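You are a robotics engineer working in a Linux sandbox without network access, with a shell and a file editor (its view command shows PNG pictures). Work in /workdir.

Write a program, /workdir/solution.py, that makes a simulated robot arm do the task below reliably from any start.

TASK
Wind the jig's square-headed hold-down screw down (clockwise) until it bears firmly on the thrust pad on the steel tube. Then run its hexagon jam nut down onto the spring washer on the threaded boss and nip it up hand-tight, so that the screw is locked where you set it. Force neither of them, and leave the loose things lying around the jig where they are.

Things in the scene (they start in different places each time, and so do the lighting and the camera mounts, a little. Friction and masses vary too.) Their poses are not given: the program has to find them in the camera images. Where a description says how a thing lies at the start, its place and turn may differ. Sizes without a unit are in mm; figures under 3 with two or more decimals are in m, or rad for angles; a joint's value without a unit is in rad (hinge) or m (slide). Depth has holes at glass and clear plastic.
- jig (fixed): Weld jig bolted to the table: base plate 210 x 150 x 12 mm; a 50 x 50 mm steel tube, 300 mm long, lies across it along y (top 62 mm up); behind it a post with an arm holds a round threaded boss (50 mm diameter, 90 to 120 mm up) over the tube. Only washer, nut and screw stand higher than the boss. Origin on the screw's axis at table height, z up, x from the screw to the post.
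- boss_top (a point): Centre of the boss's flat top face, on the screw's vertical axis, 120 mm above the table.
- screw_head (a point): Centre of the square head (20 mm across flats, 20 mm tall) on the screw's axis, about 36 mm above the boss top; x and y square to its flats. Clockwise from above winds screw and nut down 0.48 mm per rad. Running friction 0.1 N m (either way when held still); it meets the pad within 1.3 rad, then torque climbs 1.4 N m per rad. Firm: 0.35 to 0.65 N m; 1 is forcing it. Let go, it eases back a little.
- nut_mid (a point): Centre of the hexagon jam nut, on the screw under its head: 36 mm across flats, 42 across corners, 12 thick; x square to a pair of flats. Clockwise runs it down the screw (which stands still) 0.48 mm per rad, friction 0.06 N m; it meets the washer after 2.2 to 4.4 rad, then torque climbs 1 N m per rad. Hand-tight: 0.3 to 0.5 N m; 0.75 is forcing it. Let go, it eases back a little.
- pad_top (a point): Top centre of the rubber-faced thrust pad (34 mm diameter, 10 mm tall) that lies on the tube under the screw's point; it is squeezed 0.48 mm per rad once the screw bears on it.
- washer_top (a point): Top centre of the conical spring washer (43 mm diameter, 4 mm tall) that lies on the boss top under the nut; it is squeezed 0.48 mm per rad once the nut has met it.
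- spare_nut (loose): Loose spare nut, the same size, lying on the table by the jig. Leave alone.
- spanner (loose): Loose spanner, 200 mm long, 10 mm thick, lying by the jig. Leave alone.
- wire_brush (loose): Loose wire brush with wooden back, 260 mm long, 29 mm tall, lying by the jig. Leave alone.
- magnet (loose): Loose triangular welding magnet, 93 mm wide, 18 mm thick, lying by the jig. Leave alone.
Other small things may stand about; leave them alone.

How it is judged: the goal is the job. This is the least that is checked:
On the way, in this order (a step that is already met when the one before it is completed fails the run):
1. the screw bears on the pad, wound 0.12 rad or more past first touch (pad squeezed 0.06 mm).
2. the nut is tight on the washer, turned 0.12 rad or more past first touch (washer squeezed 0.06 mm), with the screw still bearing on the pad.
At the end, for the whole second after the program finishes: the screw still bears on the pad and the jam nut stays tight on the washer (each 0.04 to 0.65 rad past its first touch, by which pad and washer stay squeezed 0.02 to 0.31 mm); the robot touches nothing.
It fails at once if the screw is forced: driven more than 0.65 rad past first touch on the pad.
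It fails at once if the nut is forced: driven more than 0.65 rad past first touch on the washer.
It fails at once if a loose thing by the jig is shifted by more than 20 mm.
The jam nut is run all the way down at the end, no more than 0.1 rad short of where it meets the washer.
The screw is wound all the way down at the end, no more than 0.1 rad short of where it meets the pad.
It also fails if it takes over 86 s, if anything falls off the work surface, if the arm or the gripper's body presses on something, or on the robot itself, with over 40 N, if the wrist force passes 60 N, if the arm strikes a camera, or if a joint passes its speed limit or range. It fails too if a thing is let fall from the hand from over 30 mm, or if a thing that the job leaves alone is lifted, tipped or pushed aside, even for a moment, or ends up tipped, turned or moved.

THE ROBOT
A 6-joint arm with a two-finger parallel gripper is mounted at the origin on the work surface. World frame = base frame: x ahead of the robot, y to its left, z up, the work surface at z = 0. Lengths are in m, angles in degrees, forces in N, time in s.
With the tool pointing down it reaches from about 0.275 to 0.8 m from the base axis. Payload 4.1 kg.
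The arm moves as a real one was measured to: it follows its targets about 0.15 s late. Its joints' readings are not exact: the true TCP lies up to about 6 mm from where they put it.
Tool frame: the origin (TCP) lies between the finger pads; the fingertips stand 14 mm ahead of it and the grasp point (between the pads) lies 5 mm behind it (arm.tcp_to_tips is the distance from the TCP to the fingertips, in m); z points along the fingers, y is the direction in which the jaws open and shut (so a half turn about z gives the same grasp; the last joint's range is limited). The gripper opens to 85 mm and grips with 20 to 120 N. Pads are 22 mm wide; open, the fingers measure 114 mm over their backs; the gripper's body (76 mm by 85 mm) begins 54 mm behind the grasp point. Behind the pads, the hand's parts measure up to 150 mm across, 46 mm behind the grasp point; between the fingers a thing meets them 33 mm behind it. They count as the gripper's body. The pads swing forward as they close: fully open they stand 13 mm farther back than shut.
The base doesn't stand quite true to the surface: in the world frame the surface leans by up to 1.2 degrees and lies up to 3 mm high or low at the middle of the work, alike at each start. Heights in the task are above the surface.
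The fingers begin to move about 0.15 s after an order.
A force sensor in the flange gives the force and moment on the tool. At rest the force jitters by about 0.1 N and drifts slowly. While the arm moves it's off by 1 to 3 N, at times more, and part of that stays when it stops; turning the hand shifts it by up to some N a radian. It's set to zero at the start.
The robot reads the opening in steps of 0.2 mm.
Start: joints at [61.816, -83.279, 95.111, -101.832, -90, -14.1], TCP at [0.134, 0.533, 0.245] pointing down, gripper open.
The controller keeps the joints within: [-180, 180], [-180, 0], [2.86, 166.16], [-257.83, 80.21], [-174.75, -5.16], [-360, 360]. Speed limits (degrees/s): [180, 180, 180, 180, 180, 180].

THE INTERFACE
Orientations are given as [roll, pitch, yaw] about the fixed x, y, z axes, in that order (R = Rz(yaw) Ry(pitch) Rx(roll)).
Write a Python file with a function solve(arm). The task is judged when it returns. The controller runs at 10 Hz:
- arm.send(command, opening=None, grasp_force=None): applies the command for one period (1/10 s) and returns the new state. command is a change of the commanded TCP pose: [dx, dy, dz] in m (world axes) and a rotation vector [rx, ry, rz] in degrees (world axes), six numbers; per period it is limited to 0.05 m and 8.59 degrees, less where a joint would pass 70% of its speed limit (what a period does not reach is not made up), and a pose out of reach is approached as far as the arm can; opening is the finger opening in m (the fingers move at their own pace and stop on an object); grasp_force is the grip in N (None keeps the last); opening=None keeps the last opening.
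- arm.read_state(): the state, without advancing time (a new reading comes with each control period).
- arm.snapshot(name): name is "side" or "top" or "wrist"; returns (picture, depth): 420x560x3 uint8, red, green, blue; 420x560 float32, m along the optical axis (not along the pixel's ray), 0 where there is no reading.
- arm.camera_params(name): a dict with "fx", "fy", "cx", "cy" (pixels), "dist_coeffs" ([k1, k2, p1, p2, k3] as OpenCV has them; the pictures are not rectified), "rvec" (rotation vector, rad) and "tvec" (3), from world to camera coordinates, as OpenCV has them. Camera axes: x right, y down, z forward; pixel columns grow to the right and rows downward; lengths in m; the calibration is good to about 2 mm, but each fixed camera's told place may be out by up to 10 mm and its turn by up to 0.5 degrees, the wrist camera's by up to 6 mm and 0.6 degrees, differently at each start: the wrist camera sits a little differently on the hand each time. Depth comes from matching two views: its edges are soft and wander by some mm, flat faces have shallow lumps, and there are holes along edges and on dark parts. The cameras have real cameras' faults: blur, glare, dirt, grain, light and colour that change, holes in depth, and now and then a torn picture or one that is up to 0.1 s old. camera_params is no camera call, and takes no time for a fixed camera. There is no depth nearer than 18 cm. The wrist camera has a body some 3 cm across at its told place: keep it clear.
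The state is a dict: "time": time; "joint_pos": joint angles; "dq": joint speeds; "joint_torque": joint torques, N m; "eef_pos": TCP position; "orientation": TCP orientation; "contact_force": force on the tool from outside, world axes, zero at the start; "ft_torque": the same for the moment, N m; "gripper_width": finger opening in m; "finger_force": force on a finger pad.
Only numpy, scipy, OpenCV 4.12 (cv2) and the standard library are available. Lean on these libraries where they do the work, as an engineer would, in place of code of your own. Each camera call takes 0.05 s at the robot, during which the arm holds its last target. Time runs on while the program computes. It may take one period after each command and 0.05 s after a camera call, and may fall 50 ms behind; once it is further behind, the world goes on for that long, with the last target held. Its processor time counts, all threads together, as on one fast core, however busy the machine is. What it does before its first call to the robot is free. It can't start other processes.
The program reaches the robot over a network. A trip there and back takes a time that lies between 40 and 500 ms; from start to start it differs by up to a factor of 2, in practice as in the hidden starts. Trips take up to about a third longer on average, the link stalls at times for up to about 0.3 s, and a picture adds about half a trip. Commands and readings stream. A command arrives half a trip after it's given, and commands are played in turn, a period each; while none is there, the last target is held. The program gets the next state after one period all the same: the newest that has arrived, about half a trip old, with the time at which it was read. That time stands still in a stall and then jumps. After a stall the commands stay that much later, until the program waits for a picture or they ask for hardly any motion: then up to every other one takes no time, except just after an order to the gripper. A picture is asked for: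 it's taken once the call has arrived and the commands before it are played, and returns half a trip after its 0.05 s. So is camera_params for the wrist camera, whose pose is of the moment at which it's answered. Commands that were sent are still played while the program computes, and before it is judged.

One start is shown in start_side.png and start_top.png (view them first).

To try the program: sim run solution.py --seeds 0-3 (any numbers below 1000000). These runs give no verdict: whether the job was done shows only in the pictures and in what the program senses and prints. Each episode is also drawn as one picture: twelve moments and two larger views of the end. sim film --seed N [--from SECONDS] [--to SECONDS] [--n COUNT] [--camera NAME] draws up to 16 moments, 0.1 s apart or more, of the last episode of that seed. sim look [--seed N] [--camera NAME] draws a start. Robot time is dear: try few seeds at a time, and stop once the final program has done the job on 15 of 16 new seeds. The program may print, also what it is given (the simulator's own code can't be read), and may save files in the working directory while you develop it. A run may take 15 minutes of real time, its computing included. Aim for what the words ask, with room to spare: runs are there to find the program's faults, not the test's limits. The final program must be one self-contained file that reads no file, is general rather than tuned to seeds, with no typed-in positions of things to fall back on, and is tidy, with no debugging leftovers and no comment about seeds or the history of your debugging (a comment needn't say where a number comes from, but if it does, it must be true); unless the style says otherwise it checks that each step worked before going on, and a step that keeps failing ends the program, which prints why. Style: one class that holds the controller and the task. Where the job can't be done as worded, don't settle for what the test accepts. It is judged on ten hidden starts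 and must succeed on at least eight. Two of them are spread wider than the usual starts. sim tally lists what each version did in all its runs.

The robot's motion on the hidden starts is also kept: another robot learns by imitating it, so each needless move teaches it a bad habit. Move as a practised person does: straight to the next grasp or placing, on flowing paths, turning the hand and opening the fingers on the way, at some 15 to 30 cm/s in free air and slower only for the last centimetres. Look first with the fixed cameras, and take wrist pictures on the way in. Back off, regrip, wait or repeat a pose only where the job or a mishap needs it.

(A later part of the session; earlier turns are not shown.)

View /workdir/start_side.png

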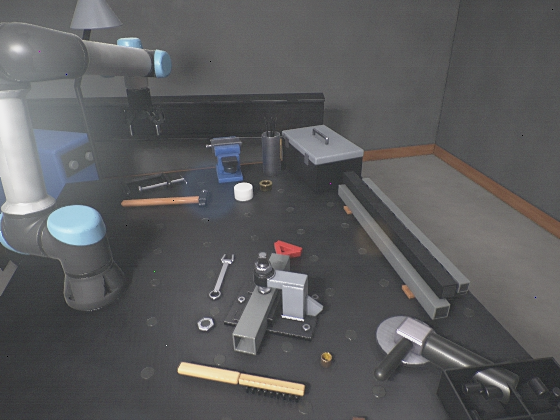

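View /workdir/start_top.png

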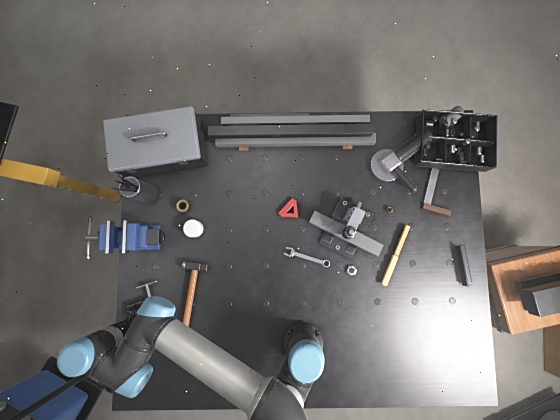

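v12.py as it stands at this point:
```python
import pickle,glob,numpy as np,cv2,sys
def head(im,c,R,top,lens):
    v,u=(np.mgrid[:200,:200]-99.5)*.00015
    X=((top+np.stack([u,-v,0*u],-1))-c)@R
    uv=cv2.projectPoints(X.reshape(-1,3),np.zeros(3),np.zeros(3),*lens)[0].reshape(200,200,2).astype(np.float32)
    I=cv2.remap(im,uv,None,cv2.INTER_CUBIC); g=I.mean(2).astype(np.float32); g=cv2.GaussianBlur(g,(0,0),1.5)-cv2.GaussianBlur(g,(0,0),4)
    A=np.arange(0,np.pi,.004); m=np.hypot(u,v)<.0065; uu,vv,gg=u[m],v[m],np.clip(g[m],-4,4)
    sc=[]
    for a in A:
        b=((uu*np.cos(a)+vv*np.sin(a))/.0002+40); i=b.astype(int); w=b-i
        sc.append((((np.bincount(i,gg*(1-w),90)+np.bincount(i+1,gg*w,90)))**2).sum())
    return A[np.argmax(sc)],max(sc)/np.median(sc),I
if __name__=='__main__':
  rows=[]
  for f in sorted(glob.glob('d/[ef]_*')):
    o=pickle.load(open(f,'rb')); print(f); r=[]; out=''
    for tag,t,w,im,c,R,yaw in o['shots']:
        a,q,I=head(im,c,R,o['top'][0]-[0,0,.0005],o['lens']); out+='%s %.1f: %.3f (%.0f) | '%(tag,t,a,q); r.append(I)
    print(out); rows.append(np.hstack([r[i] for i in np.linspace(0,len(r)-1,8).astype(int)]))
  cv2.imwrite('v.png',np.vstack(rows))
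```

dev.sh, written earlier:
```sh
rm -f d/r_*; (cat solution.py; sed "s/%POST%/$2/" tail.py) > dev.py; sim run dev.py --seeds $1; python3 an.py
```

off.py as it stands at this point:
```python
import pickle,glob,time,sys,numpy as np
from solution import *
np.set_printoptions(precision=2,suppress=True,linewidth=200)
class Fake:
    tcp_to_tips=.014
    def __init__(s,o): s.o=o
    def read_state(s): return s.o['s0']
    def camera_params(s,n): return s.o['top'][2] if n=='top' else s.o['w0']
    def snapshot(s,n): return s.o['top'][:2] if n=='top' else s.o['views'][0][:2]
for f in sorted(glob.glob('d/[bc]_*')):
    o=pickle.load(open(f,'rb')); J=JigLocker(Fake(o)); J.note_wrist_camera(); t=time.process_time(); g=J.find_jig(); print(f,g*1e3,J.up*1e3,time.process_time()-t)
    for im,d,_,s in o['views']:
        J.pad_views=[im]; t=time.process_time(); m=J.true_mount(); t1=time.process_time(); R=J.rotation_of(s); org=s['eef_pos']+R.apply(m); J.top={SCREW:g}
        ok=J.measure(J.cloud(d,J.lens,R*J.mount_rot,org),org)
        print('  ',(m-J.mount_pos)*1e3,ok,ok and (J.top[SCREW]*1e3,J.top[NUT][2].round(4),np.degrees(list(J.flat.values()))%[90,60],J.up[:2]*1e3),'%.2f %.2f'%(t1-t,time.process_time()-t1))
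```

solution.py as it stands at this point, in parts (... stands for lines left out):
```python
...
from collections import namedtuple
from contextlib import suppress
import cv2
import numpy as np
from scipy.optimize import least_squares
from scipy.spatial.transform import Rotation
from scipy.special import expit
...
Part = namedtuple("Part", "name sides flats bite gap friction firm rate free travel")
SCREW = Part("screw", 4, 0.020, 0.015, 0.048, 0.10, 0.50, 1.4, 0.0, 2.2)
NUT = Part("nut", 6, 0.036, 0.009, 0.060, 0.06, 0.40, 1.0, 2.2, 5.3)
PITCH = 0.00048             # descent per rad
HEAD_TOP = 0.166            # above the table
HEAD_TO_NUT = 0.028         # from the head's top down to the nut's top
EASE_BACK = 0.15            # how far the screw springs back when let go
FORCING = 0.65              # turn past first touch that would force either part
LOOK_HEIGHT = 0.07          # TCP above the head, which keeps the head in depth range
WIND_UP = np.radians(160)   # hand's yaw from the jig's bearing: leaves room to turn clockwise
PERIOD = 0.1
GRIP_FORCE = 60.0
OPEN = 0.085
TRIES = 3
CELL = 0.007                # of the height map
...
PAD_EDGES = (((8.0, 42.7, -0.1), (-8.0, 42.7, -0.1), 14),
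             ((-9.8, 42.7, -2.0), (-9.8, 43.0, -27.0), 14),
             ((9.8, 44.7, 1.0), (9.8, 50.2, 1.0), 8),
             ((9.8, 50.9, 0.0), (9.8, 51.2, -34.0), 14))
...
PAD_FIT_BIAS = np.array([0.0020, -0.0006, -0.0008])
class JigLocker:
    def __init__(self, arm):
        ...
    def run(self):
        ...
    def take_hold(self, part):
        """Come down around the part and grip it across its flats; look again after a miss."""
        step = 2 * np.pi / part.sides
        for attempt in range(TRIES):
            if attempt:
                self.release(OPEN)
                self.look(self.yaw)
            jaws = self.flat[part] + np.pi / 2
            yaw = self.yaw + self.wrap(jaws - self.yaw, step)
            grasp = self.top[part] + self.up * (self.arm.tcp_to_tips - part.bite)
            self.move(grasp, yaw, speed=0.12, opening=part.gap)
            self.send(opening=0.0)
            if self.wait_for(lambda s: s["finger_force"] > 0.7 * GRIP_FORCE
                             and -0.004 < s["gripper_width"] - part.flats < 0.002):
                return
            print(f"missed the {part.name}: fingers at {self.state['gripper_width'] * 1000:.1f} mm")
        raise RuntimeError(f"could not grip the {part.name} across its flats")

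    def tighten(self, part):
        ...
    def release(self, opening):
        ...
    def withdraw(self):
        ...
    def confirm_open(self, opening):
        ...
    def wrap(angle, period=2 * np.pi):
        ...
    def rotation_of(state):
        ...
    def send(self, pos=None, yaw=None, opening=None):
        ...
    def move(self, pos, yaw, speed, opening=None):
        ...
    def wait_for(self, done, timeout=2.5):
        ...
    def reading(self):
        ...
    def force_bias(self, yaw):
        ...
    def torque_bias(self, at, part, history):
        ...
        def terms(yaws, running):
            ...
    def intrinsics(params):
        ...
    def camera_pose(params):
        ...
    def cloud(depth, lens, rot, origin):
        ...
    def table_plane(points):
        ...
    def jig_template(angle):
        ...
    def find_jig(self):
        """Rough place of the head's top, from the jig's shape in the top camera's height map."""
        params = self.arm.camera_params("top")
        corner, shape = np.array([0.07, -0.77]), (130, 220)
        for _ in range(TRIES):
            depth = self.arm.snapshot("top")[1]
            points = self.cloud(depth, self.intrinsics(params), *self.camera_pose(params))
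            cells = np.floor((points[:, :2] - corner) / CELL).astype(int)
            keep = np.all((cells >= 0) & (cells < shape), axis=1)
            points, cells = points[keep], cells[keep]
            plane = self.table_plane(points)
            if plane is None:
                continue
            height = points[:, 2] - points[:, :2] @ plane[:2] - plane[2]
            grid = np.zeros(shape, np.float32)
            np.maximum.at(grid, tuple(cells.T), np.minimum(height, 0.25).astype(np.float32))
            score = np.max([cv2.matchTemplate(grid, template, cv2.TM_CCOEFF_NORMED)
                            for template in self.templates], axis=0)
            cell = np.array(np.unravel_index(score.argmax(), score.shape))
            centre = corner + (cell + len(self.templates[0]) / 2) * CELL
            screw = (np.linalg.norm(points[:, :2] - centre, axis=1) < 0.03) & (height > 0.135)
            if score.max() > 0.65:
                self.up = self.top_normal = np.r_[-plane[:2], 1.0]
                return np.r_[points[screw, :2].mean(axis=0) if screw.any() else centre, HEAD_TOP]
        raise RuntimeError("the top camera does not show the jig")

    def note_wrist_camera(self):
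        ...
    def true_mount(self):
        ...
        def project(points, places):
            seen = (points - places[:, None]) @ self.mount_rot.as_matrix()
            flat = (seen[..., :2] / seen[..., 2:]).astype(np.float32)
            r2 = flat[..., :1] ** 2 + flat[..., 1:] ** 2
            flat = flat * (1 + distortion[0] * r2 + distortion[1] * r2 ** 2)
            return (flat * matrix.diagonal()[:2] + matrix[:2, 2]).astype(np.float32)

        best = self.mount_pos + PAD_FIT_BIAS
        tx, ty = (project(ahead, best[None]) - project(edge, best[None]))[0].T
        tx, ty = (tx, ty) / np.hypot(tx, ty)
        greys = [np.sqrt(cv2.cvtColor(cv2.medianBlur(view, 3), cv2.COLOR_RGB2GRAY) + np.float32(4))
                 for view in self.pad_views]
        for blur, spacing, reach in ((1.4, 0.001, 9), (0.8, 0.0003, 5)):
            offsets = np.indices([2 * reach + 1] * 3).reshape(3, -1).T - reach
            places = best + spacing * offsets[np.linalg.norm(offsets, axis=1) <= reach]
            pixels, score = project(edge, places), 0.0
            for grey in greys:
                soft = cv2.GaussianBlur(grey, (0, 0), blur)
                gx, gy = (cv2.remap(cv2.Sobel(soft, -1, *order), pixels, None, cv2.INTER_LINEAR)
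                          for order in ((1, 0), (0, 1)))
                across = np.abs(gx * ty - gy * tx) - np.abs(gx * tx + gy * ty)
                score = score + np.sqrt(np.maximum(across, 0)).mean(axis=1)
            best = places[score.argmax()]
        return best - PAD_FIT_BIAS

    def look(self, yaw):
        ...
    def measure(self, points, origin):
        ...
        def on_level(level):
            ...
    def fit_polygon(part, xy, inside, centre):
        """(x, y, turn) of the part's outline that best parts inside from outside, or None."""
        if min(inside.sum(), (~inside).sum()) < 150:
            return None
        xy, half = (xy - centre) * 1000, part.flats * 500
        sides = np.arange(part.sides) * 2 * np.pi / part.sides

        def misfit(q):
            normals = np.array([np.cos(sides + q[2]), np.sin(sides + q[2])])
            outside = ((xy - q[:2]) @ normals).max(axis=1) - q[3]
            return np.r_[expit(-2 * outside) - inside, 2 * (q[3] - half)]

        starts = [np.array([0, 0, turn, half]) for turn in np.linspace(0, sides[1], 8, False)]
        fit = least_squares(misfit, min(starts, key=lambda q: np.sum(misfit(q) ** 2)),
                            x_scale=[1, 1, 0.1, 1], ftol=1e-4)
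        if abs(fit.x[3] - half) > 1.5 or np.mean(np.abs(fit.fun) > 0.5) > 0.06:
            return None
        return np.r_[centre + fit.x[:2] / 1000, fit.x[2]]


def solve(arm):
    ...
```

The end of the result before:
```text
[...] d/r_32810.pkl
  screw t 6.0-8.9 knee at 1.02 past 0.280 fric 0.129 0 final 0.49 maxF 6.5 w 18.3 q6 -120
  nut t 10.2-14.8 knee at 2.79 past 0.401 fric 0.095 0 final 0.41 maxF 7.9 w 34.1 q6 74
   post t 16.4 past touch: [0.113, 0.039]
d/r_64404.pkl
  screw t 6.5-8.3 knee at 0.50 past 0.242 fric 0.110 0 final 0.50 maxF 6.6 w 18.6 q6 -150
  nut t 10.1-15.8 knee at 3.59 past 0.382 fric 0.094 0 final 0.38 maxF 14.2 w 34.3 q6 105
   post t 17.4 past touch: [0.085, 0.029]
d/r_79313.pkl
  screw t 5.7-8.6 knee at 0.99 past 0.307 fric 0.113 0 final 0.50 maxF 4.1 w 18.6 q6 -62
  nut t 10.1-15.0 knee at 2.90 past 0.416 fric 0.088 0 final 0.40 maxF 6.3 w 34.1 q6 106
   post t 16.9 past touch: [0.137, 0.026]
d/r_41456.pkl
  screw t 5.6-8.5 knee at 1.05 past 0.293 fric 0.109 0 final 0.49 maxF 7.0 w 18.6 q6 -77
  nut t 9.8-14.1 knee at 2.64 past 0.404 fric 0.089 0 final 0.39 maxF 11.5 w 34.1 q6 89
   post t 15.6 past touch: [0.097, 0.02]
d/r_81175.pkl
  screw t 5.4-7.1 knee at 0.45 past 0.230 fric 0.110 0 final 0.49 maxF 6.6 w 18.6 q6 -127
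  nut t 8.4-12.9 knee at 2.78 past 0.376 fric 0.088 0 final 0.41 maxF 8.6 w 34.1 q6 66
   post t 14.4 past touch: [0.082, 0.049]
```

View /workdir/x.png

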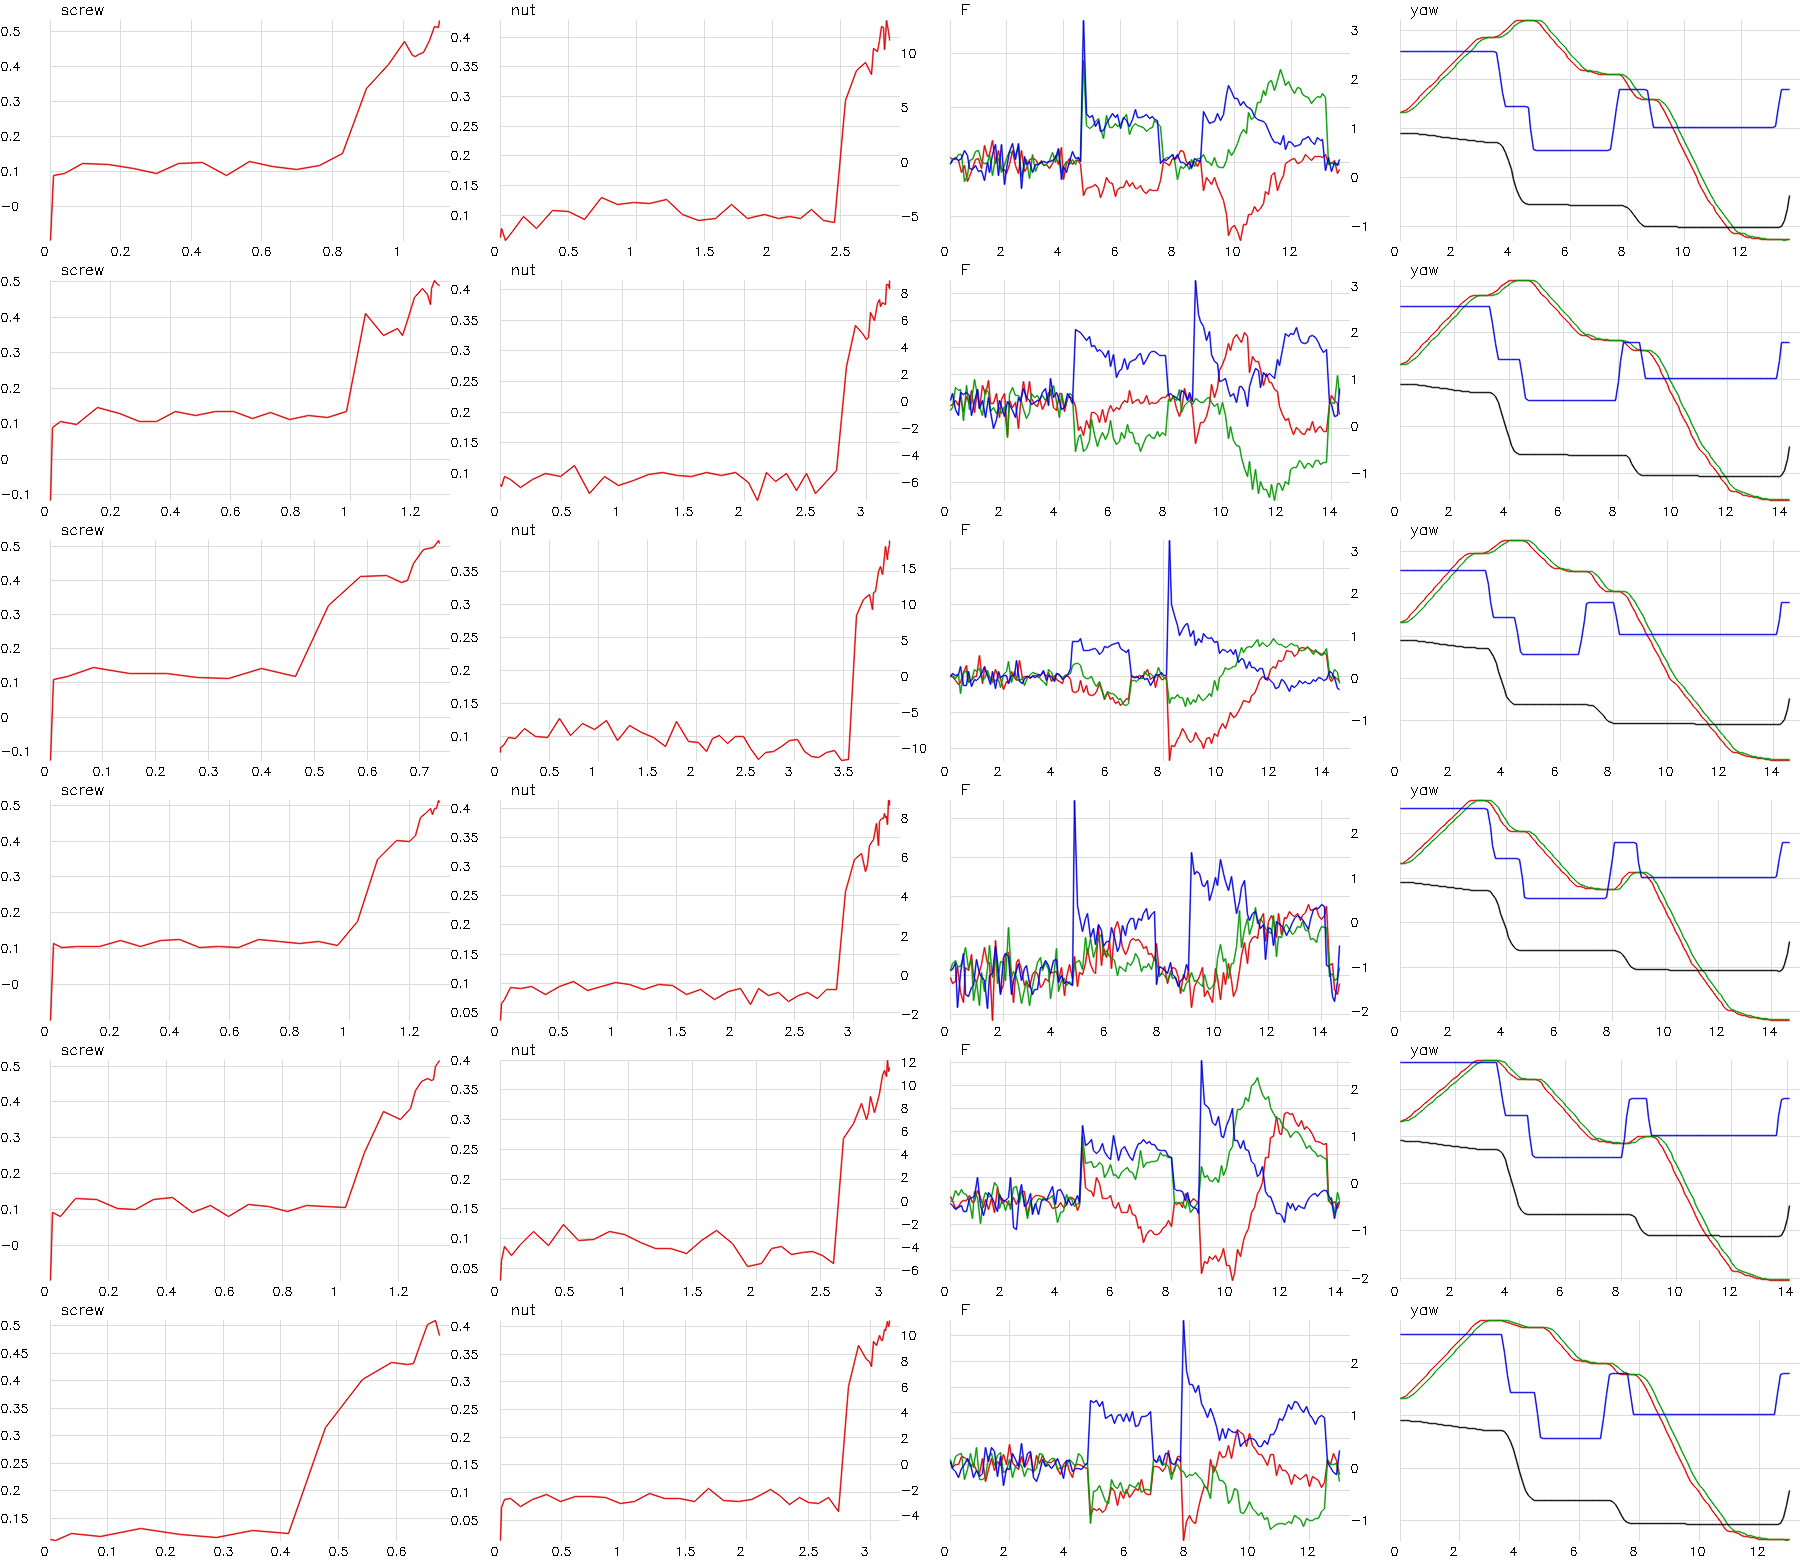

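```bash
cd /workdir; cat solution.py > p5.py; cat >> p5.py <<'E'

import pickle
def solve(arm):
    shots=[]; log=[]; tag=['']
    class L(JigLocker):
        def send(s,*a,**k):
            JigLocker.send(s,*a,**k); log.append((s.state,s.reading(),tag[0]))
        def shot(s,t):
            im=arm.snapshot('wrist')[0]; st=arm.read_state(); shots.append((t,st['time'],st['ft_torque'][2],im,st['eef_pos']+s.rotation_of(st).apply(s.m),(s.rotation_of(st)*s.mount_rot).as_matrix(),np.radians(st['orientation'][2])))
        def turn(s,d,n):
            for i in range(n): s.send(s.pos+s.up*PITCH*d/n,s.yaw+d/n)
        def tighten(s,part):
            if part is SCREW:
                s.m=s.true_mount(); return JigLocker.tighten(s,part)
            s.turn(-2.9,36); tag[0]='first'; s.turn(0,3)
            for i in range(20): s.turn(-.03,3); s.turn(0,1); s.shot('load')
            s.turn(0,3); s.shot('tight'); tag[0]=''
            s.send(opening=.07); s.turn(0,2); s.turn(.3,3); s.turn(0,2)
            for i in range(8): s.shot('free')
            for i in range(8): s.turn(0,8); s.shot('free')
    J=L(arm); J.run()
    pickle.dump(dict(shots=shots,top=list(J.top.values()),lens=J.lens,log=log,unl=J.unloaded),open('d/g_%d.pkl'%int(abs(arm.camera_params('top')['tvec'][0])*1e6),'wb'))
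E
sim run p5.py --seeds 4
cat > v13.py <<'E'
import pickle,glob,numpy as np,cv2
from v12 import head
for f in sorted(glob.glob('d/g_*')):
    o=pickle.load(open(f,'rb')); L=o['log']
    y,F,M=map(np.array,zip(*o['unl'])); T=lambda y:np.c_[np.ones(len(y)),np.cos(y),np.sin(y)]
    cb=np.linalg.lstsq(T(y),M,rcond=None)[0]; top=o['top'][1]-[0,0,.0022]; y0=o['shots'][0][-1]
    for tag,t,w,im,c,R,yaw in o['shots']:
        v,u=(np.mgrid[:400,:400]-199.5)*.00013
        ex=np.array([np.cos(yaw),np.sin(yaw),0]); ey=np.array([np.sin(yaw),-np.cos(yaw),0])
        X=((top+u[...,None]*ey-v[...,None]*ex)-c)@R
        uv=cv2.projectPoints(X.reshape(-1,3),np.zeros(3),np.zeros(3),*o['lens'])[0].reshape(400,400,2).astype(np.float32)
        I=cv2.remap(im,uv,None,cv2.INTER_CUBIC); g=cv2.GaussianBlur(np.sqrt(I.mean(2)+4),(0,0),2.5)
        gx,gy=cv2.Sobel(g,-1,1,0),cv2.Sobel(g,-1,0,1); A=np.arange(-.25,.25,.004); out=[]
        for base in (-np.pi/2-np.pi/6,-np.pi/2+np.pi/6):
            sc=[]
            for a in A:
                n=np.array([np.cos(base+a),np.sin(base+a)]); tt=np.array([-n[1],n[0]])
                P=((np.arange(16.5,19.5,.1)[:,None,None]*n+np.linspace(-8,8,50)[None,:,None]*tt)/.13+199.5).astype(np.float32)
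                sc.append(np.abs(cv2.remap(gx*n[0]+gy*n[1],P,None,cv2.INTER_LINEAR).mean(1)).max())
            out.append(A[np.argmax(sc)])
        d=(y0-yaw+np.pi)%(2*np.pi)-np.pi; a,q,_=head(im,c,R,o['top'][0]-[0,0,.0005],o['lens'])
        print(tag,'%.1f'%t,'tq %.3f hand %.3f'%(w-(T(np.array([yaw]))@cb)[0],d),np.round(out,3),'nut %.3f head %.3f (%.0f) rel %.3f'%(d+np.mean(out),a,q,d+np.mean(out)-a+1.1))
E
python3 v13.py
```

```text
seed 4: ran (34.09 s, 0.07 s of it while the program computed)
  peaks (forces smoothed over 0.04 s; joint_speed as a share of its limit): {'wrist_N': 25.61, 'joint_speed': 0.37}
  printed:
    screw tight: 0.49 N m after 0.70 rad
seed 4 drawn, picture: /workdir/pics/film_28_4.png
1 run
load 12.8 tq 0.126 hand 0.000 [-0.01  -0.038] nut -0.024 head 1.140 (9) rel -0.064
load 13.4 tq 0.125 hand 0.030 [-0.01  -0.038] nut 0.006 head 1.136 (11) rel -0.030
load 13.9 tq 0.124 hand 0.060 [-0.002 -0.038] nut 0.040 head 1.136 (12) rel 0.004
load 14.4 tq 0.125 hand 0.090 [ 0.006 -0.034] nut 0.076 head 1.136 (12) rel 0.040
load 14.9 tq 0.134 hand 0.120 [ 0.01  -0.034] nut 0.108 head 1.136 (11) rel 0.072
load 15.4 tq 0.134 hand 0.150 [ 0.014 -0.034] nut 0.140 head 1.140 (13) rel 0.100
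load 15.9 tq 0.123 hand 0.180 [ 0.022 -0.034] nut 0.174 head 1.136 (12) rel 0.138
load 16.4 tq 0.186 hand 0.210 [ 0.03  -0.034] nut 0.208 head 1.136 (13) rel 0.172
load 17.0 tq 0.213 hand 0.240 [ 0.026 -0.034] nut 0.236 head 1.136 (14) rel 0.200
load 17.5 tq 0.243 hand 0.270 [ 0.034 -0.038] nut 0.268 head 1.140 (13) rel 0.228
load 18.0 tq 0.257 hand 0.300 [ 0.034 -0.038] nut 0.298 head 1.136 (16) rel 0.262
load 18.5 tq 0.303 hand 0.329 [ 0.034 -0.038] nut 0.327 head 1.140 (18) rel 0.287
load 19.0 tq 0.324 hand 0.360 [ 0.026 -0.038] nut 0.354 head 1.136 (16) rel 0.318
load 19.5 tq 0.316 hand 0.390 [ 0.03  -0.042] nut 0.384 head 1.144 (14) rel 0.340
load 20.1 tq 0.368 hand 0.420 [ 0.022 -0.046] nut 0.408 head 1.156 (17) rel 0.352
load 20.6 tq 0.367 hand 0.450 [ 0.026 -0.046] nut 0.440 head 1.168 (16) rel 0.372
load 21.1 tq 0.405 hand 0.480 [ 0.018 -0.046] nut 0.466 head 1.180 (17) rel 0.386
load 21.6 tq 0.403 hand 0.510 [ 0.022 -0.05 ] nut 0.496 head 1.192 (17) rel 0.404
load 22.1 tq 0.419 hand 0.540 [ 0.01 -0.05] nut 0.520 head 1.204 (19) rel 0.416
load 22.6 tq 0.421 hand 0.570 [ 0.01 -0.05] nut 0.550 head 1.216 (19) rel 0.434
tight 23.0 tq 0.444 hand 0.572 [ 0.01 -0.05] nut 0.552 head 1.216 (19) rel 0.436
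free 24.0 tq 0.008 hand 0.281 [ 0.078 -0.034] nut 0.303 head 1.124 (10) rel 0.279
free 24.1 tq 0.007 hand 0.276 [ 0.102 -0.03 ] nut 0.312 head 1.128 (9) rel 0.284
free 24.2 tq 0.021 hand 0.274 [ 0.066 -0.03 ] nut 0.292 head 1.132 (10) rel 0.260
free 24.3 tq -0.005 hand 0.274 [ 0.066 -0.038] nut 0.288 head 1.128 (10) rel 0.260
free 24.4 tq 0.005 hand 0.274 [ 0.066 -0.042] nut 0.286 head 1.128 (10) rel 0.258
free 24.5 tq 0.007 hand 0.274 [ 0.078 -0.046] nut 0.290 head 1.128 (10) rel 0.262
free 24.6 tq 0.010 hand 0.274 [ 0.062 -0.05 ] nut 0.280 head 1.124 (9) rel 0.256
free 24.7 tq 0.018 hand 0.274 [ 0.05  -0.054] nut 0.272 head 1.124 (10) rel 0.248
free 25.6 tq 0.003 hand 0.274 [ 0.03 -0.07] nut 0.254 head 1.116 (9) rel 0.238
free 26.6 tq 0.003 hand 0.274 [ 0.018 -0.086] nut 0.240 head 1.112 (9) rel 0.228
free 27.5 tq 0.004 hand 0.274 [ 0.01 -0.09] nut 0.234 head 1.104 (10) rel 0.230
free 28.4 tq 0.018 hand 0.274 [ 0.002 -0.098] nut 0.226 head 1.100 (10) rel 0.226
free 29.3 tq -0.001 hand 0.274 [ 0.002 -0.106] nut 0.222 head 1.096 (9) rel 0.226
free 30.2 tq 0.003 hand 0.274 [-0.006 -0.106] nut 0.218 head 1.096 (10) rel 0.222
free 31.1 tq 0.009 hand 0.274 [-0.006 -0.106] nut 0.218 head 1.092 (10) rel 0.226
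free 32.0 tq -0.006 hand 0.274 [-0.014 -0.11 ] nut 0.212 head 1.092 (10) rel 0.220
```

```bash
cd /workdir; cat solution.py > p6.py; cat >> p6.py <<'E'

def solve(arm):
    n=[0]
    class L(JigLocker):
        def measure(s,p,o):
            n[0]+=1
            if n[0]<3: return JigLocker.measure(s,p[:0] if n[0]==1 else p[p[:,2]<.15],o)
            ok=JigLocker.measure(s,p,o)
            if n[0]==3: s.flat[SCREW]+=np.pi/4
            return ok
        def take_hold(s,part):
            if part is NUT: s.flat[NUT]+=np.pi/6
            JigLocker.take_hold(s,part); print(part.name,s.state['time'],s.state['gripper_width'])
    L(arm).run()
E
sim run p6.py --seeds 12-13
cat > off2.py <<'E'
import pickle,glob,numpy as np
src=open('solution.py').read().replace("            best = places[score.argmax()]\n","            best = places[score.argmax()]\n            if blur>1: self.ratio=score[np.linalg.norm(places-best,axis=1)>.003].max()/score.max()\n").replace("        if abs(fit.x[3] - half)","        print('   ',part.name,inside.sum(),(~inside).sum(),round(fit.x[3],2),np.mean(np.abs(fit.fun) > 0.5).round(3),end='')\n        if abs(fit.x[3] - half)").replace("            if score.max() > 0.65:","            q=score.copy(); q[max(cell[0]-12,0):cell[0]+12,max(cell[1]-12,0):cell[1]+12]=0; print('top',score.max(),q.max())\n            if score.max() > 0.65:")
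exec(src); np.set_printoptions(precision=1,suppress=True)
for f in glob.glob('d/r_*'):
    o=pickle.load(open(f,'rb')); J=JigLocker.__new__(JigLocker); J.lens=o['lens']; J.mount_rot,J.mount_pos=o['mount']; V=o['views']
    for vs in ([V[0]],[V[1]],V[:2]):
        J.pad_views=vs; print((J.true_mount()-J.mount_pos)*1e3,'%.2f'%J.ratio,end=' | ')
    print(o['post'][0][4][0]*1e3)
exec(open('off.py').read().split('for f in')[0].replace('from solution import *',''))
for f in sorted(glob.glob('d/[bc]_*')):
    o=pickle.load(open(f,'rb')); J=JigLocker(Fake(o)); J.note_wrist_camera(); g=J.find_jig()
    for im,d,_,s in o['views'][:3]:
        R=J.rotation_of(s); org=s['eef_pos']+R.apply(J.mount_pos); J.top={SCREW:g}; print(J.measure(J.cloud(d,J.lens,R*J.mount_rot,org),org))
E
OMP_NUM_THREADS=1 python3 off2.py
```

```text
seed 12: ran (23.44 s, 0.19 s of it while the program computed)
  peaks (forces smoothed over 0.04 s; joint_speed as a share of its limit): {'wrist_N': 12.58, 'joint_speed': 0.43}
  printed:
    no clear view of head and nut
    no clear view of head and nut
    missed the screw: fingers at 24.8 mm
    screw 11.4917 0.01856
    screw tight: 0.49 N m after 0.75 rad
    nut 14.9917 0.037816
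    nut tight: 0.39 N m after 4.38 rad
seed 13: ran (28.77 s, 0.29 s of it while the program computed)
  peaks (forces smoothed over 0.04 s; joint_speed as a share of its limit): {'wrist_N': 11.33, 'joint_speed': 0.42}
  printed:
    no clear view of head and nut
    no clear view of head and nut
    missed the screw: fingers at 24.8 mm
    screw 11.1417 0.018792
    screw tight: 0.49 N m after 1.18 rad
    missed the nut: fingers at 38.0 mm
    nut 20.9 0.034336
    nut tight: 0.39 N m after 3.73 rad
seed 12 drawn, picture: /workdir/pics/film_30_12.png
seed 13 drawn, picture: /workdir/pics/film_30_13.png
2 run
[-0.7  1.7  2.7] 0.95 | [-0.3  1.7  1.9] 0.84 | [-0.3  1.7  2. ] 0.83 | [552.8  86.7 169.9]
[1.3 2.  2. ] 0.85 | [1.3 2.3 1.4] 0.91 | [1.3 2.3 1.4] 0.83 | [497.3   4.  170.5]
[ 4.7 -2.  -1.3] 0.83 | [ 4.4 -1.7 -1. ] 0.81 | [ 4.7 -1.7 -1. ] 0.78 | [547.5  16.7 170.1]
[-0.3 -2.6  1.7] 0.83 | [-0.3 -2.6  1.7] 0.88 | [-0.3 -2.6  1.7] 0.82 | [498.2 -24.4 170. ]
[ 0.  -2.3  4. ] 0.74 | [-0.3 -2.   4.9] 0.84 | [ 0.  -2.   4.3] 0.79 | [632.   36.3 172.9]
[ 3.4  3.3 -2.1] 0.94 | [ 3.4  3.7 -2.1] 0.82 | [ 3.3  3.7 -2. ] 0.77 | [444.7 -83.1 168.4]
top 0.8918152 0.5049179
    screw 767 1111 9.79 0.022    nut 675 1160 17.87 0.033True
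    screw 1239 1309 10.23 0.014    nut 945 1403 17.96 0.021True
    screw 1171 1121 10.12 0.024    nut 961 1377 17.94 0.02True
top 0.90693414 0.540284
    screw 706 853 10.02 0.02    nut 708 1198 17.87 0.019True
    screw 1231 1142 9.94 0.036    nut 898 1665 17.85 0.019True
    screw 1194 1009 9.85 0.025    nut 999 1402 17.74 0.017True
top 0.8806818 0.5572637
    screw 862 1092 9.85 0.026    nut 643 1203 17.53 0.021True
    screw 1270 1167 10.04 0.023    nut 907 1654 17.81 0.018True
    screw 1230 1234 9.79 0.022    nut 991 1389 17.89 0.025True
top 0.87895006 0.54395044
    screw 800 963 10.06 0.016    nut 628 1101 17.86 0.023True
    screw 1116 869 10.03 0.023    nut 879 1357 17.92 0.028True
    screw 1186 835 10.1 0.019    nut 929 1236 17.73 0.029True
top 0.9104846 0.5658389
    screw 1203 1764 9.81 0.026    nut 970 1505 17.87 0.024True
    screw 1163 1238 10.09 0.016    nut 936 1384 18.23 0.021True
    screw 1154 1200 9.99 0.012    nut 912 1375 18.12 0.013True
top 0.8779102 0.51282954
    screw 1167 1716 9.76 0.014    nut 863 1726 17.58 0.017True
    screw 1065 1441 9.94 0.01    nut 809 1386 17.85 0.02True
    screw 1124 1201 9.92 0.022    nut 859 1355 17.66 0.032True
```

```bash
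cd /workdir; sed -i 's/part.flats < 0.002):/part.flats < 0.0005):/' solution.py; awk 'length>100' solution.py; sed -n 1,175p solution.py; sim run solution.py --seeds 100-115
```

```text
"""Wind a jig's hold-down screw onto its pad, then lock it with the jam nut.

The top camera finds the jig. One wrist picture on the way in gives the screw's axis and the
turn of head and nut, with the finger pads in the picture fixing where the camera really sits.
Each part is then gripped once and turned to a set torque. Units: m, rad, N, s.
"""
from collections import namedtuple
from contextlib import suppress

import cv2
import numpy as np
from scipy.optimize import least_squares
from scipy.spatial.transform import Rotation
from scipy.special import expit

# flats: width across flats; bite: how far the fingertips reach below the part's top;
# gap: finger opening around it; friction, firm: running and final torque; rate: torque per rad
# once it bears; free: least turn before it bears; travel: turn by which it must be tight.
Part = namedtuple("Part", "name sides flats bite gap friction firm rate free travel")
SCREW = Part("screw", 4, 0.020, 0.015, 0.048, 0.10, 0.50, 1.4, 0.0, 2.2)
NUT = Part("nut", 6, 0.036, 0.009, 0.060, 0.06, 0.40, 1.0, 2.2, 5.3)

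PITCH = 0.00048             # descent per rad
HEAD_TOP = 0.166            # above the table
HEAD_TO_NUT = 0.028         # from the head's top down to the nut's top
EASE_BACK = 0.15            # how far the screw springs back when let go
FORCING = 0.65              # turn past first touch that would force either part
LOOK_HEIGHT = 0.07          # TCP above the head, which keeps the head in depth range
WIND_UP = np.radians(160)   # hand's yaw from the jig's bearing: leaves room to turn clockwise
PERIOD = 0.1
GRIP_FORCE = 60.0
OPEN = 0.085
TRIES = 3
CELL = 0.007                # of the height map

# Edges of one fully open pad as the wrist camera sees them: (from, to, samples), tool frame, mm.
PAD_EDGES = (((8.0, 42.7, -0.1), (-8.0, 42.7, -0.1), 14),
             ((-9.8, 42.7, -2.0), (-9.8, 43.0, -27.0), 14),
             ((9.8, 44.7, 1.0), (9.8, 50.2, 1.0), 8),
             ((9.8, 50.9, 0.0), (9.8, 51.2, -34.0), 14))
# Mean error of the camera place fitted to those edges, measured by touch and by opposite views.
PAD_FIT_BIAS = np.array([0.0020, -0.0006, -0.0008])


class JigLocker:
    def __init__(self, arm):
        self.arm = arm
        self.templates = [self.jig_template(a) for a in np.radians(np.arange(0, 360, 10))]
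        self.state = arm.read_state()
        self.pos = np.array(self.state["eef_pos"])      # pos, yaw and lean are the commanded pose
        self.rot = self.rotation_of(self.state)
        self.yaw = np.radians(self.state["orientation"][2])
        self.lean = np.zeros(3)                         # rotation vector from z to the hand's axis
        self.unloaded = []      # (yaw, force, torque) read with an empty hand
        self.pad_views = []     # wrist pictures with the fingers fully open
        self.lens = self.mount_rot = self.mount_pos = None
        self.top_normal = self.up = None
        self.top = {}           # part -> centre of its top face
        self.flat = {}          # part -> direction square to a pair of its flats

    # ---------------------------------------------------------------- the task

    def run(self):
        self.note_wrist_camera()
        self.top[SCREW] = self.find_jig()
        self.look(np.arctan2(self.top[SCREW][1], self.top[SCREW][0]) + WIND_UP)

        self.take_hold(SCREW)
        nut_from_head = self.flat[NUT] - self.yaw
        self.tighten(SCREW)
        self.flat[NUT] = self.yaw + EASE_BACK + nut_from_head    # the nut rides with the screw
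        self.release(NUT.gap)

        self.take_hold(NUT)
        self.tighten(NUT)
        self.withdraw()

    def take_hold(self, part):
        """Come down around the part and grip it across its flats; look again after a miss."""
        step = 2 * np.pi / part.sides
        for attempt in range(TRIES):
            if attempt:
                self.release(OPEN)
                self.look(self.yaw)
            jaws = self.flat[part] + np.pi / 2
            yaw = self.yaw + self.wrap(jaws - self.yaw, step)
            grasp = self.top[part] + self.up * (self.arm.tcp_to_tips - part.bite)
            self.move(grasp, yaw, speed=0.12, opening=part.gap)
            self.send(opening=0.0)
            if self.wait_for(lambda s: s["finger_force"] > 0.7 * GRIP_FORCE
                             and -0.004 < s["gripper_width"] - part.flats < 0.0005):
                return
            print(f"missed the {part.name}: fingers at {self.state['gripper_width'] * 1000:.1f} mm")
        raise RuntimeError(f"could not grip the {part.name} across its flats")

    def tighten(self, part):
        """Turn the held part clockwise until it bears with its set torque.

        Where the part may bear, the command leads the last readings only by the turn that would
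        raise the torque to the set value, so late readings slow the turn instead of forcing it.
        """
        start, step = self.yaw, 0.0
        readings = {}           # time -> (yaw, torque)
        for _ in range(round((8.0 + part.travel / 0.2) / PERIOD)):
            yaw, force, torque = self.reading()
            readings[self.state["time"]] = yaw, torque
            history = np.array(list(readings.values()))
            yaws, torques = history[-3:].T
            torques = torques - self.torque_bias(yaws, part, history)
            force = force - self.force_bias(yaw)
            turned, lead = start - self.yaw, yaw - self.yaw

            if torques.mean() > part.firm - 0.01 and lead < 0.03:
                print(f"{part.name} tight: {torques.mean():.2f} N m after {turned:.2f} rad")
                return
            if turned > part.travel:
                raise RuntimeError(f"the {part.name} did not tighten in {turned:.1f} rad")
            if self.state["finger_force"] < 0.3 * GRIP_FORCE:
                raise RuntimeError(f"lost hold of the {part.name}")
            if np.linalg.norm(force) > 40.0:
                raise RuntimeError(f"the hand binds on the {part.name}")

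            goal = np.mean((yaws - (part.firm + 0.02 - torques) / part.rate)[-2:])
            room = self.yaw - goal
            if torques[-1] < part.friction + 0.1:
                room = max(room, min(part.free - turned, 0.9 * FORCING - lead))
            step = np.clip(0.5 * room, 0.0, min(step + 0.025, 0.12))
            give = 1e-5 * (force - np.clip(force, -3.0, 3.0))    # yield to any side or end load
            self.send(self.pos + give - self.up * PITCH * step, self.yaw - step)
        raise RuntimeError(f"the {part.name} did not reach its torque in time")

    def release(self, opening):
        self.send(opening=opening)
        self.confirm_open(opening)

    def withdraw(self):
        """Let go and, as the fingers part, rise clear of the screw."""
        self.send(opening=NUT.gap)
        self.send()
        self.move(self.top[SCREW] + self.up * 0.025, self.yaw, speed=0.17)
        self.confirm_open(NUT.gap)

    def confirm_open(self, opening):
        if not self.wait_for(lambda s: s["gripper_width"] > opening - 0.016
                             and s["finger_force"] < 1.0):
            raise RuntimeError("the fingers did not open")

    # ---------------------------------------------------------------- motion

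    @staticmethod
    def wrap(angle, period=2 * np.pi):
        return (angle + period / 2) % period - period / 2

    @staticmethod
    def rotation_of(state):
        return Rotation.from_euler("xyz", state["orientation"], degrees=True)

    def send(self, pos=None, yaw=None, opening=None):
        """Command a pose for one period; what is not given stays as it is."""
        pos = self.pos if pos is None else pos
        self.yaw = self.yaw if yaw is None else yaw
        rot = Rotation.from_rotvec(self.lean) * Rotation.from_euler("xz", [np.pi, self.yaw])
        command = np.r_[pos - self.pos, (rot * self.rot.inv()).as_rotvec(degrees=True)]
        self.pos, self.rot = pos, rot
        before = self.state["time"]
        self.state = self.arm.send(command, opening, None if opening is None else GRIP_FORCE)
        if self.state["time"] > before and self.state["finger_force"] < 0.5:
            self.unloaded.append(self.reading())

    def move(self, pos, yaw, speed, opening=None):
        """Go straight to a pose square to the jig, easing in and out."""
        p0, yaw0, lean0 = self.pos, self.yaw, self.lean
        lean = np.cross([0.0, 0.0, 1.0], self.up)
        cruise = max(np.linalg.norm(pos - p0) / speed, abs(yaw - yaw0) / 1.1, 0.3)
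        count = int(np.ceil(cruise / PERIOD))
seed 100: ran (16.93 s, 0.29 s of it while the program computed)
  peaks (forces smoothed over 0.04 s; joint_speed as a share of its limit): {'wrist_N': 4.94, 'joint_speed': 0.38}
  printed:
    screw tight: 0.50 N m after 0.65 rad
    nut tight: 0.40 N m after 4.03 rad
seed 101: ran (18.24 s, 0.39 s of it while the program computed)
  peaks (forces smoothed over 0.04 s; joint_speed as a share of its limit): {'wrist_N': 6.23, 'joint_speed': 0.46}
  printed:
    screw tight: 0.49 N m after 1.01 rad
    nut tight: 0.39 N m after 4.06 rad
seed 102: ran (16.03 s, 0.42 s of it while the program computed)
  peaks (forces smoothed over 0.04 s; joint_speed as a share of its limit): {'wrist_N': 15.06, 'joint_speed': 0.46}
  printed:
    screw tight: 0.49 N m after 0.64 rad
    nut tight: 0.39 N m after 4.16 rad
seed 103: ran (17.37 s, 0.39 s of it while the program computed)
  peaks (forces smoothed over 0.04 s; joint_speed as a share of its limit): {'wrist_N': 8.99, 'joint_speed': 0.41}
  printed:
    screw tight: 0.50 N m after 1.27 rad
    nut tight: 0.39 N m after 3.78 rad
seed 104: ran (17.04 s, 0.64 s of it while the program computed)
  peaks (forces smoothed over 0.04 s; joint_speed as a share of its limit): {'wrist_N': 5.75, 'joint_speed': 0.41}
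  printed:
    screw tight: 0.49 N m after 1.14 rad
    nut tight: 0.39 N m after 4.13 rad
seed 105: ran (17.06 s, 0.96 s of it while the program computed)
  peaks (forces smoothed over 0.04 s; joint_speed as a share of its limit): {'wrist_N': 9.53, 'joint_speed': 0.44}
  printed:
    screw tight: 0.51 N m after 0.95 rad
    nut tight: 0.41 N m after 3.76 rad
seed 106: ran (16.91 s, 0.81 s of it while the program computed)
  peaks (forces smoothed over 0.04 s; joint_speed as a share of its limit): {'wrist_N': 8.48, 'joint_speed': 0.4}
  printed:
    screw tight: 0.49 N m after 1.06 rad
    nut tight: 0.39 N m after 3.05 rad
seed 107: ran (18.66 s, 0.86 s of it while the program computed)
  peaks (forces smoothed over 0.04 s; joint_speed as a share of its limit): {'wrist_N': 17.42, 'joint_speed': 0.38}
  printed:
    screw tight: 0.49 N m after 1.31 rad
    nut tight: 0.39 N m after 4.65 rad
seed 108: ran (17.42 s, 0.73 s of it while the program computed)
  peaks (forces smoothed over 0.04 s; joint_speed as a share of its limit): {'wrist_N': 6.33, 'joint_speed': 0.4}
  printed:
    screw tight: 0.49 N m after 1.46 rad
    nut tight: 0.40 N m after 3.77 rad
seed 109: ran (16.83 s, 0.14 s of it while the program computed)
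  peaks (forces smoothed over 0.04 s; joint_speed as a share of its limit): {'wrist_N': 4.95, 'joint_speed': 0.5}
  printed:
    screw tight: 0.50 N m after 0.79 rad
    nut tight: 0.40 N m after 4.53 rad
seed 110: ran (16.65 s, 0.15 s of it while the program computed)
  peaks (forces smoothed over 0.04 s; joint_speed as a share of its limit): {'wrist_N': 9.53, 'joint_speed': 0.46}
  printed:
    screw tight: 0.49 N m after 1.17 rad
    nut tight: 0.40 N m after 4.58 rad
seed 111: ran (18.78 s, 0.27 s of it while the program computed)
  peaks (forces smoothed over 0.04 s; joint_speed as a share of its limit): {'wrist_N': 13.79, 'joint_speed': 0.39}
  printed:
    screw tight: 0.49 N m after 1.40 rad
    nut tight: 0.39 N m after 4.54 rad
seed 112: ran (17.92 s, 0.13 s of it while the program computed)
  peaks (forces smoothed over 0.04 s; joint_speed as a share of its limit): {'wrist_N': 6.84, 'joint_speed': 0.38}
  printed:
    screw tight: 0.49 N m after 1.14 rad
    nut tight: 0.39 N m after 4.76 rad
seed 113: ran (17.97 s, 0.09 s of it while the program computed)
  peaks (forces smoothed over 0.04 s; joint_speed as a share of its limit): {'wrist_N': 9.12, 'joint_speed': 0.42}
  printed:
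    screw tight: 0.50 N m after 1.14 rad
    nut tight: 0.39 N m after 4.63 rad
seed 114: ran (17.27 s, 0.06 s of it while the program computed)
  peaks (forces smoothed over 0.04 s; joint_speed as a share of its limit): {'wrist_N': 6.63, 'joint_speed': 0.38}
  printed:
    screw tight: 0.50 N m after 1.04 rad
    nut tight: 0.39 N m after 4.25 rad
seed 115: ran (16.79 s, 0.25 s of it while the program computed)
  peaks (forces smoothed over 0.04 s; joint_speed as a share of its limit): {'wrist_N': 6.25, 'joint_speed': 0.41}
  printed:
    screw tight: 0.49 N m after 1.35 rad
    nut tight: 0.39 N m after 3.30 rad
seed 100 drawn, picture: /workdir/pics/film_46_100.png
seed 101 drawn, picture: /workdir/pics/film_46_101.png
seed 102 drawn, picture: /workdir/pics/film_46_102.png
seed 103 drawn, picture: /workdir/pics/film_46_103.png
seed 104 drawn, picture: /workdir/pics/film_46_104.png
seed 105 drawn, picture: /workdir/pics/film_46_105.png
seed 106 drawn, picture: /workdir/pics/film_46_106.png
seed 107 drawn, picture: /workdir/pics/film_46_107.png
seed 108 drawn, picture: /workdir/pics/film_46_108.png
seed 109 drawn, picture: /workdir/pics/film_46_109.png
seed 110 drawn, picture: /workdir/pics/film_46_110.png
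seed 111 drawn, picture: /workdir/pics/film_46_111.png
seed 112 drawn, picture: /workdir/pics/film_46_112.png
seed 113 drawn, picture: /workdir/pics/film_46_113.png
seed 114 drawn, picture: /workdir/pics/film_46_114.png
seed 115 drawn, picture: /workdir/pics/film_46_115.png
16 run
```

View /workdir/pics/film_46_107.png

```bash
cd /workdir; sim tally; mkdir -p dev && mv p[0-6].py v*.py off*.py an.py plot.py tail.py dev.py dev.sh v.png w.png x.png d dev/; rm -rf __pycache__; ls
```

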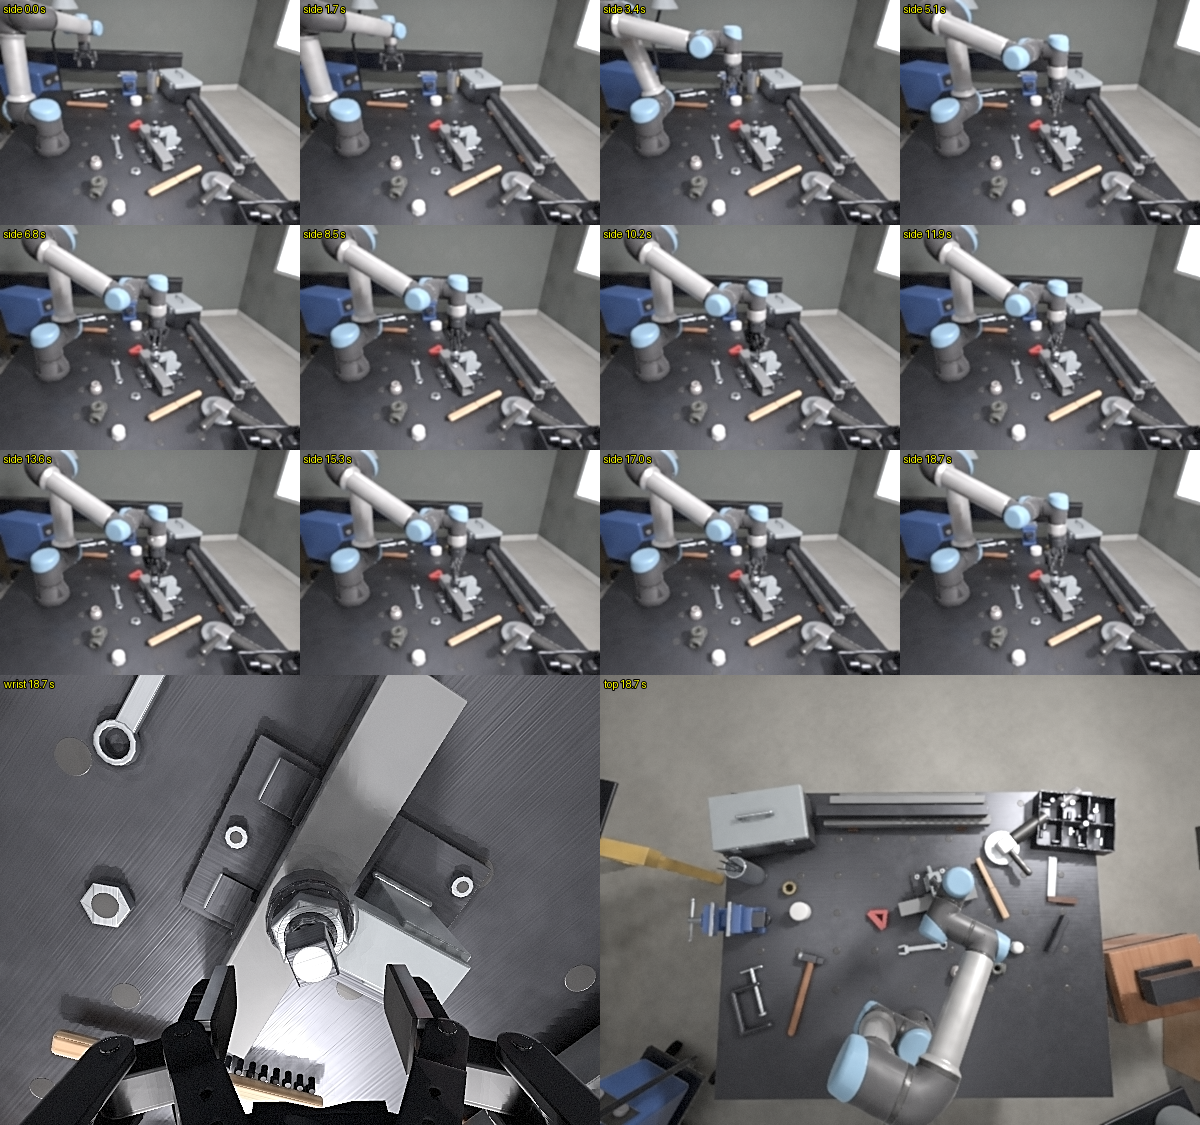

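```text
version 1, p0.py: 6 runs, on seeds 0-5; peak wrist force 0 N, highest fall 0 mm, largest shift of a thing to be left alone 0 mm
version 2, p1.py: 4 runs, on seeds 0-3; peak wrist force 0 N, highest fall 0 mm, largest shift of a thing to be left alone 0 mm
version 3, p2.py: 2 runs, on seeds 4-5; peak wrist force 9 N, highest fall 0 mm, largest shift of a thing to be left alone 0 mm
version 4, p2.py: 2 runs, on seeds 4-5; peak wrist force 9 N, highest fall 0 mm, largest shift of a thing to be left alone 0 mm
version 5, dev.py: 3 runs, on seeds 0-2; peak wrist force 10 N, highest fall 0 mm, largest shift of a thing to be left alone 0 mm
version 6, p3.py: 2 runs, on seeds 3-4; peak wrist force 11 N, highest fall 0 mm, largest shift of a thing to be left alone 0 mm
version 7, p4.py: 2 runs, on seeds 3-4; peak wrist force 12 N, highest fall 0 mm, largest shift of a thing to be left alone 0 mm
version 8, dev.py: 6 runs, on seeds 6-11; peak wrist force 14 N, highest fall 0 mm, largest shift of a thing to be left alone 0 mm
version 9, p5.py: 1 runs, on seeds 4; peak wrist force 26 N, highest fall 0 mm, largest shift of a thing to be left alone 0 mm
version 10, p6.py: 2 runs, on seeds 12-13; peak wrist force 13 N, highest fall 0 mm, largest shift of a thing to be left alone 0 mm
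version 11, solution.py as it stands: 16 runs, on seeds 100-115; peak wrist force 17 N, highest fall 0 mm, largest shift of a thing to be left alone 0 mm
dev
pics
solution.py
start_side.png
start_top.png
```

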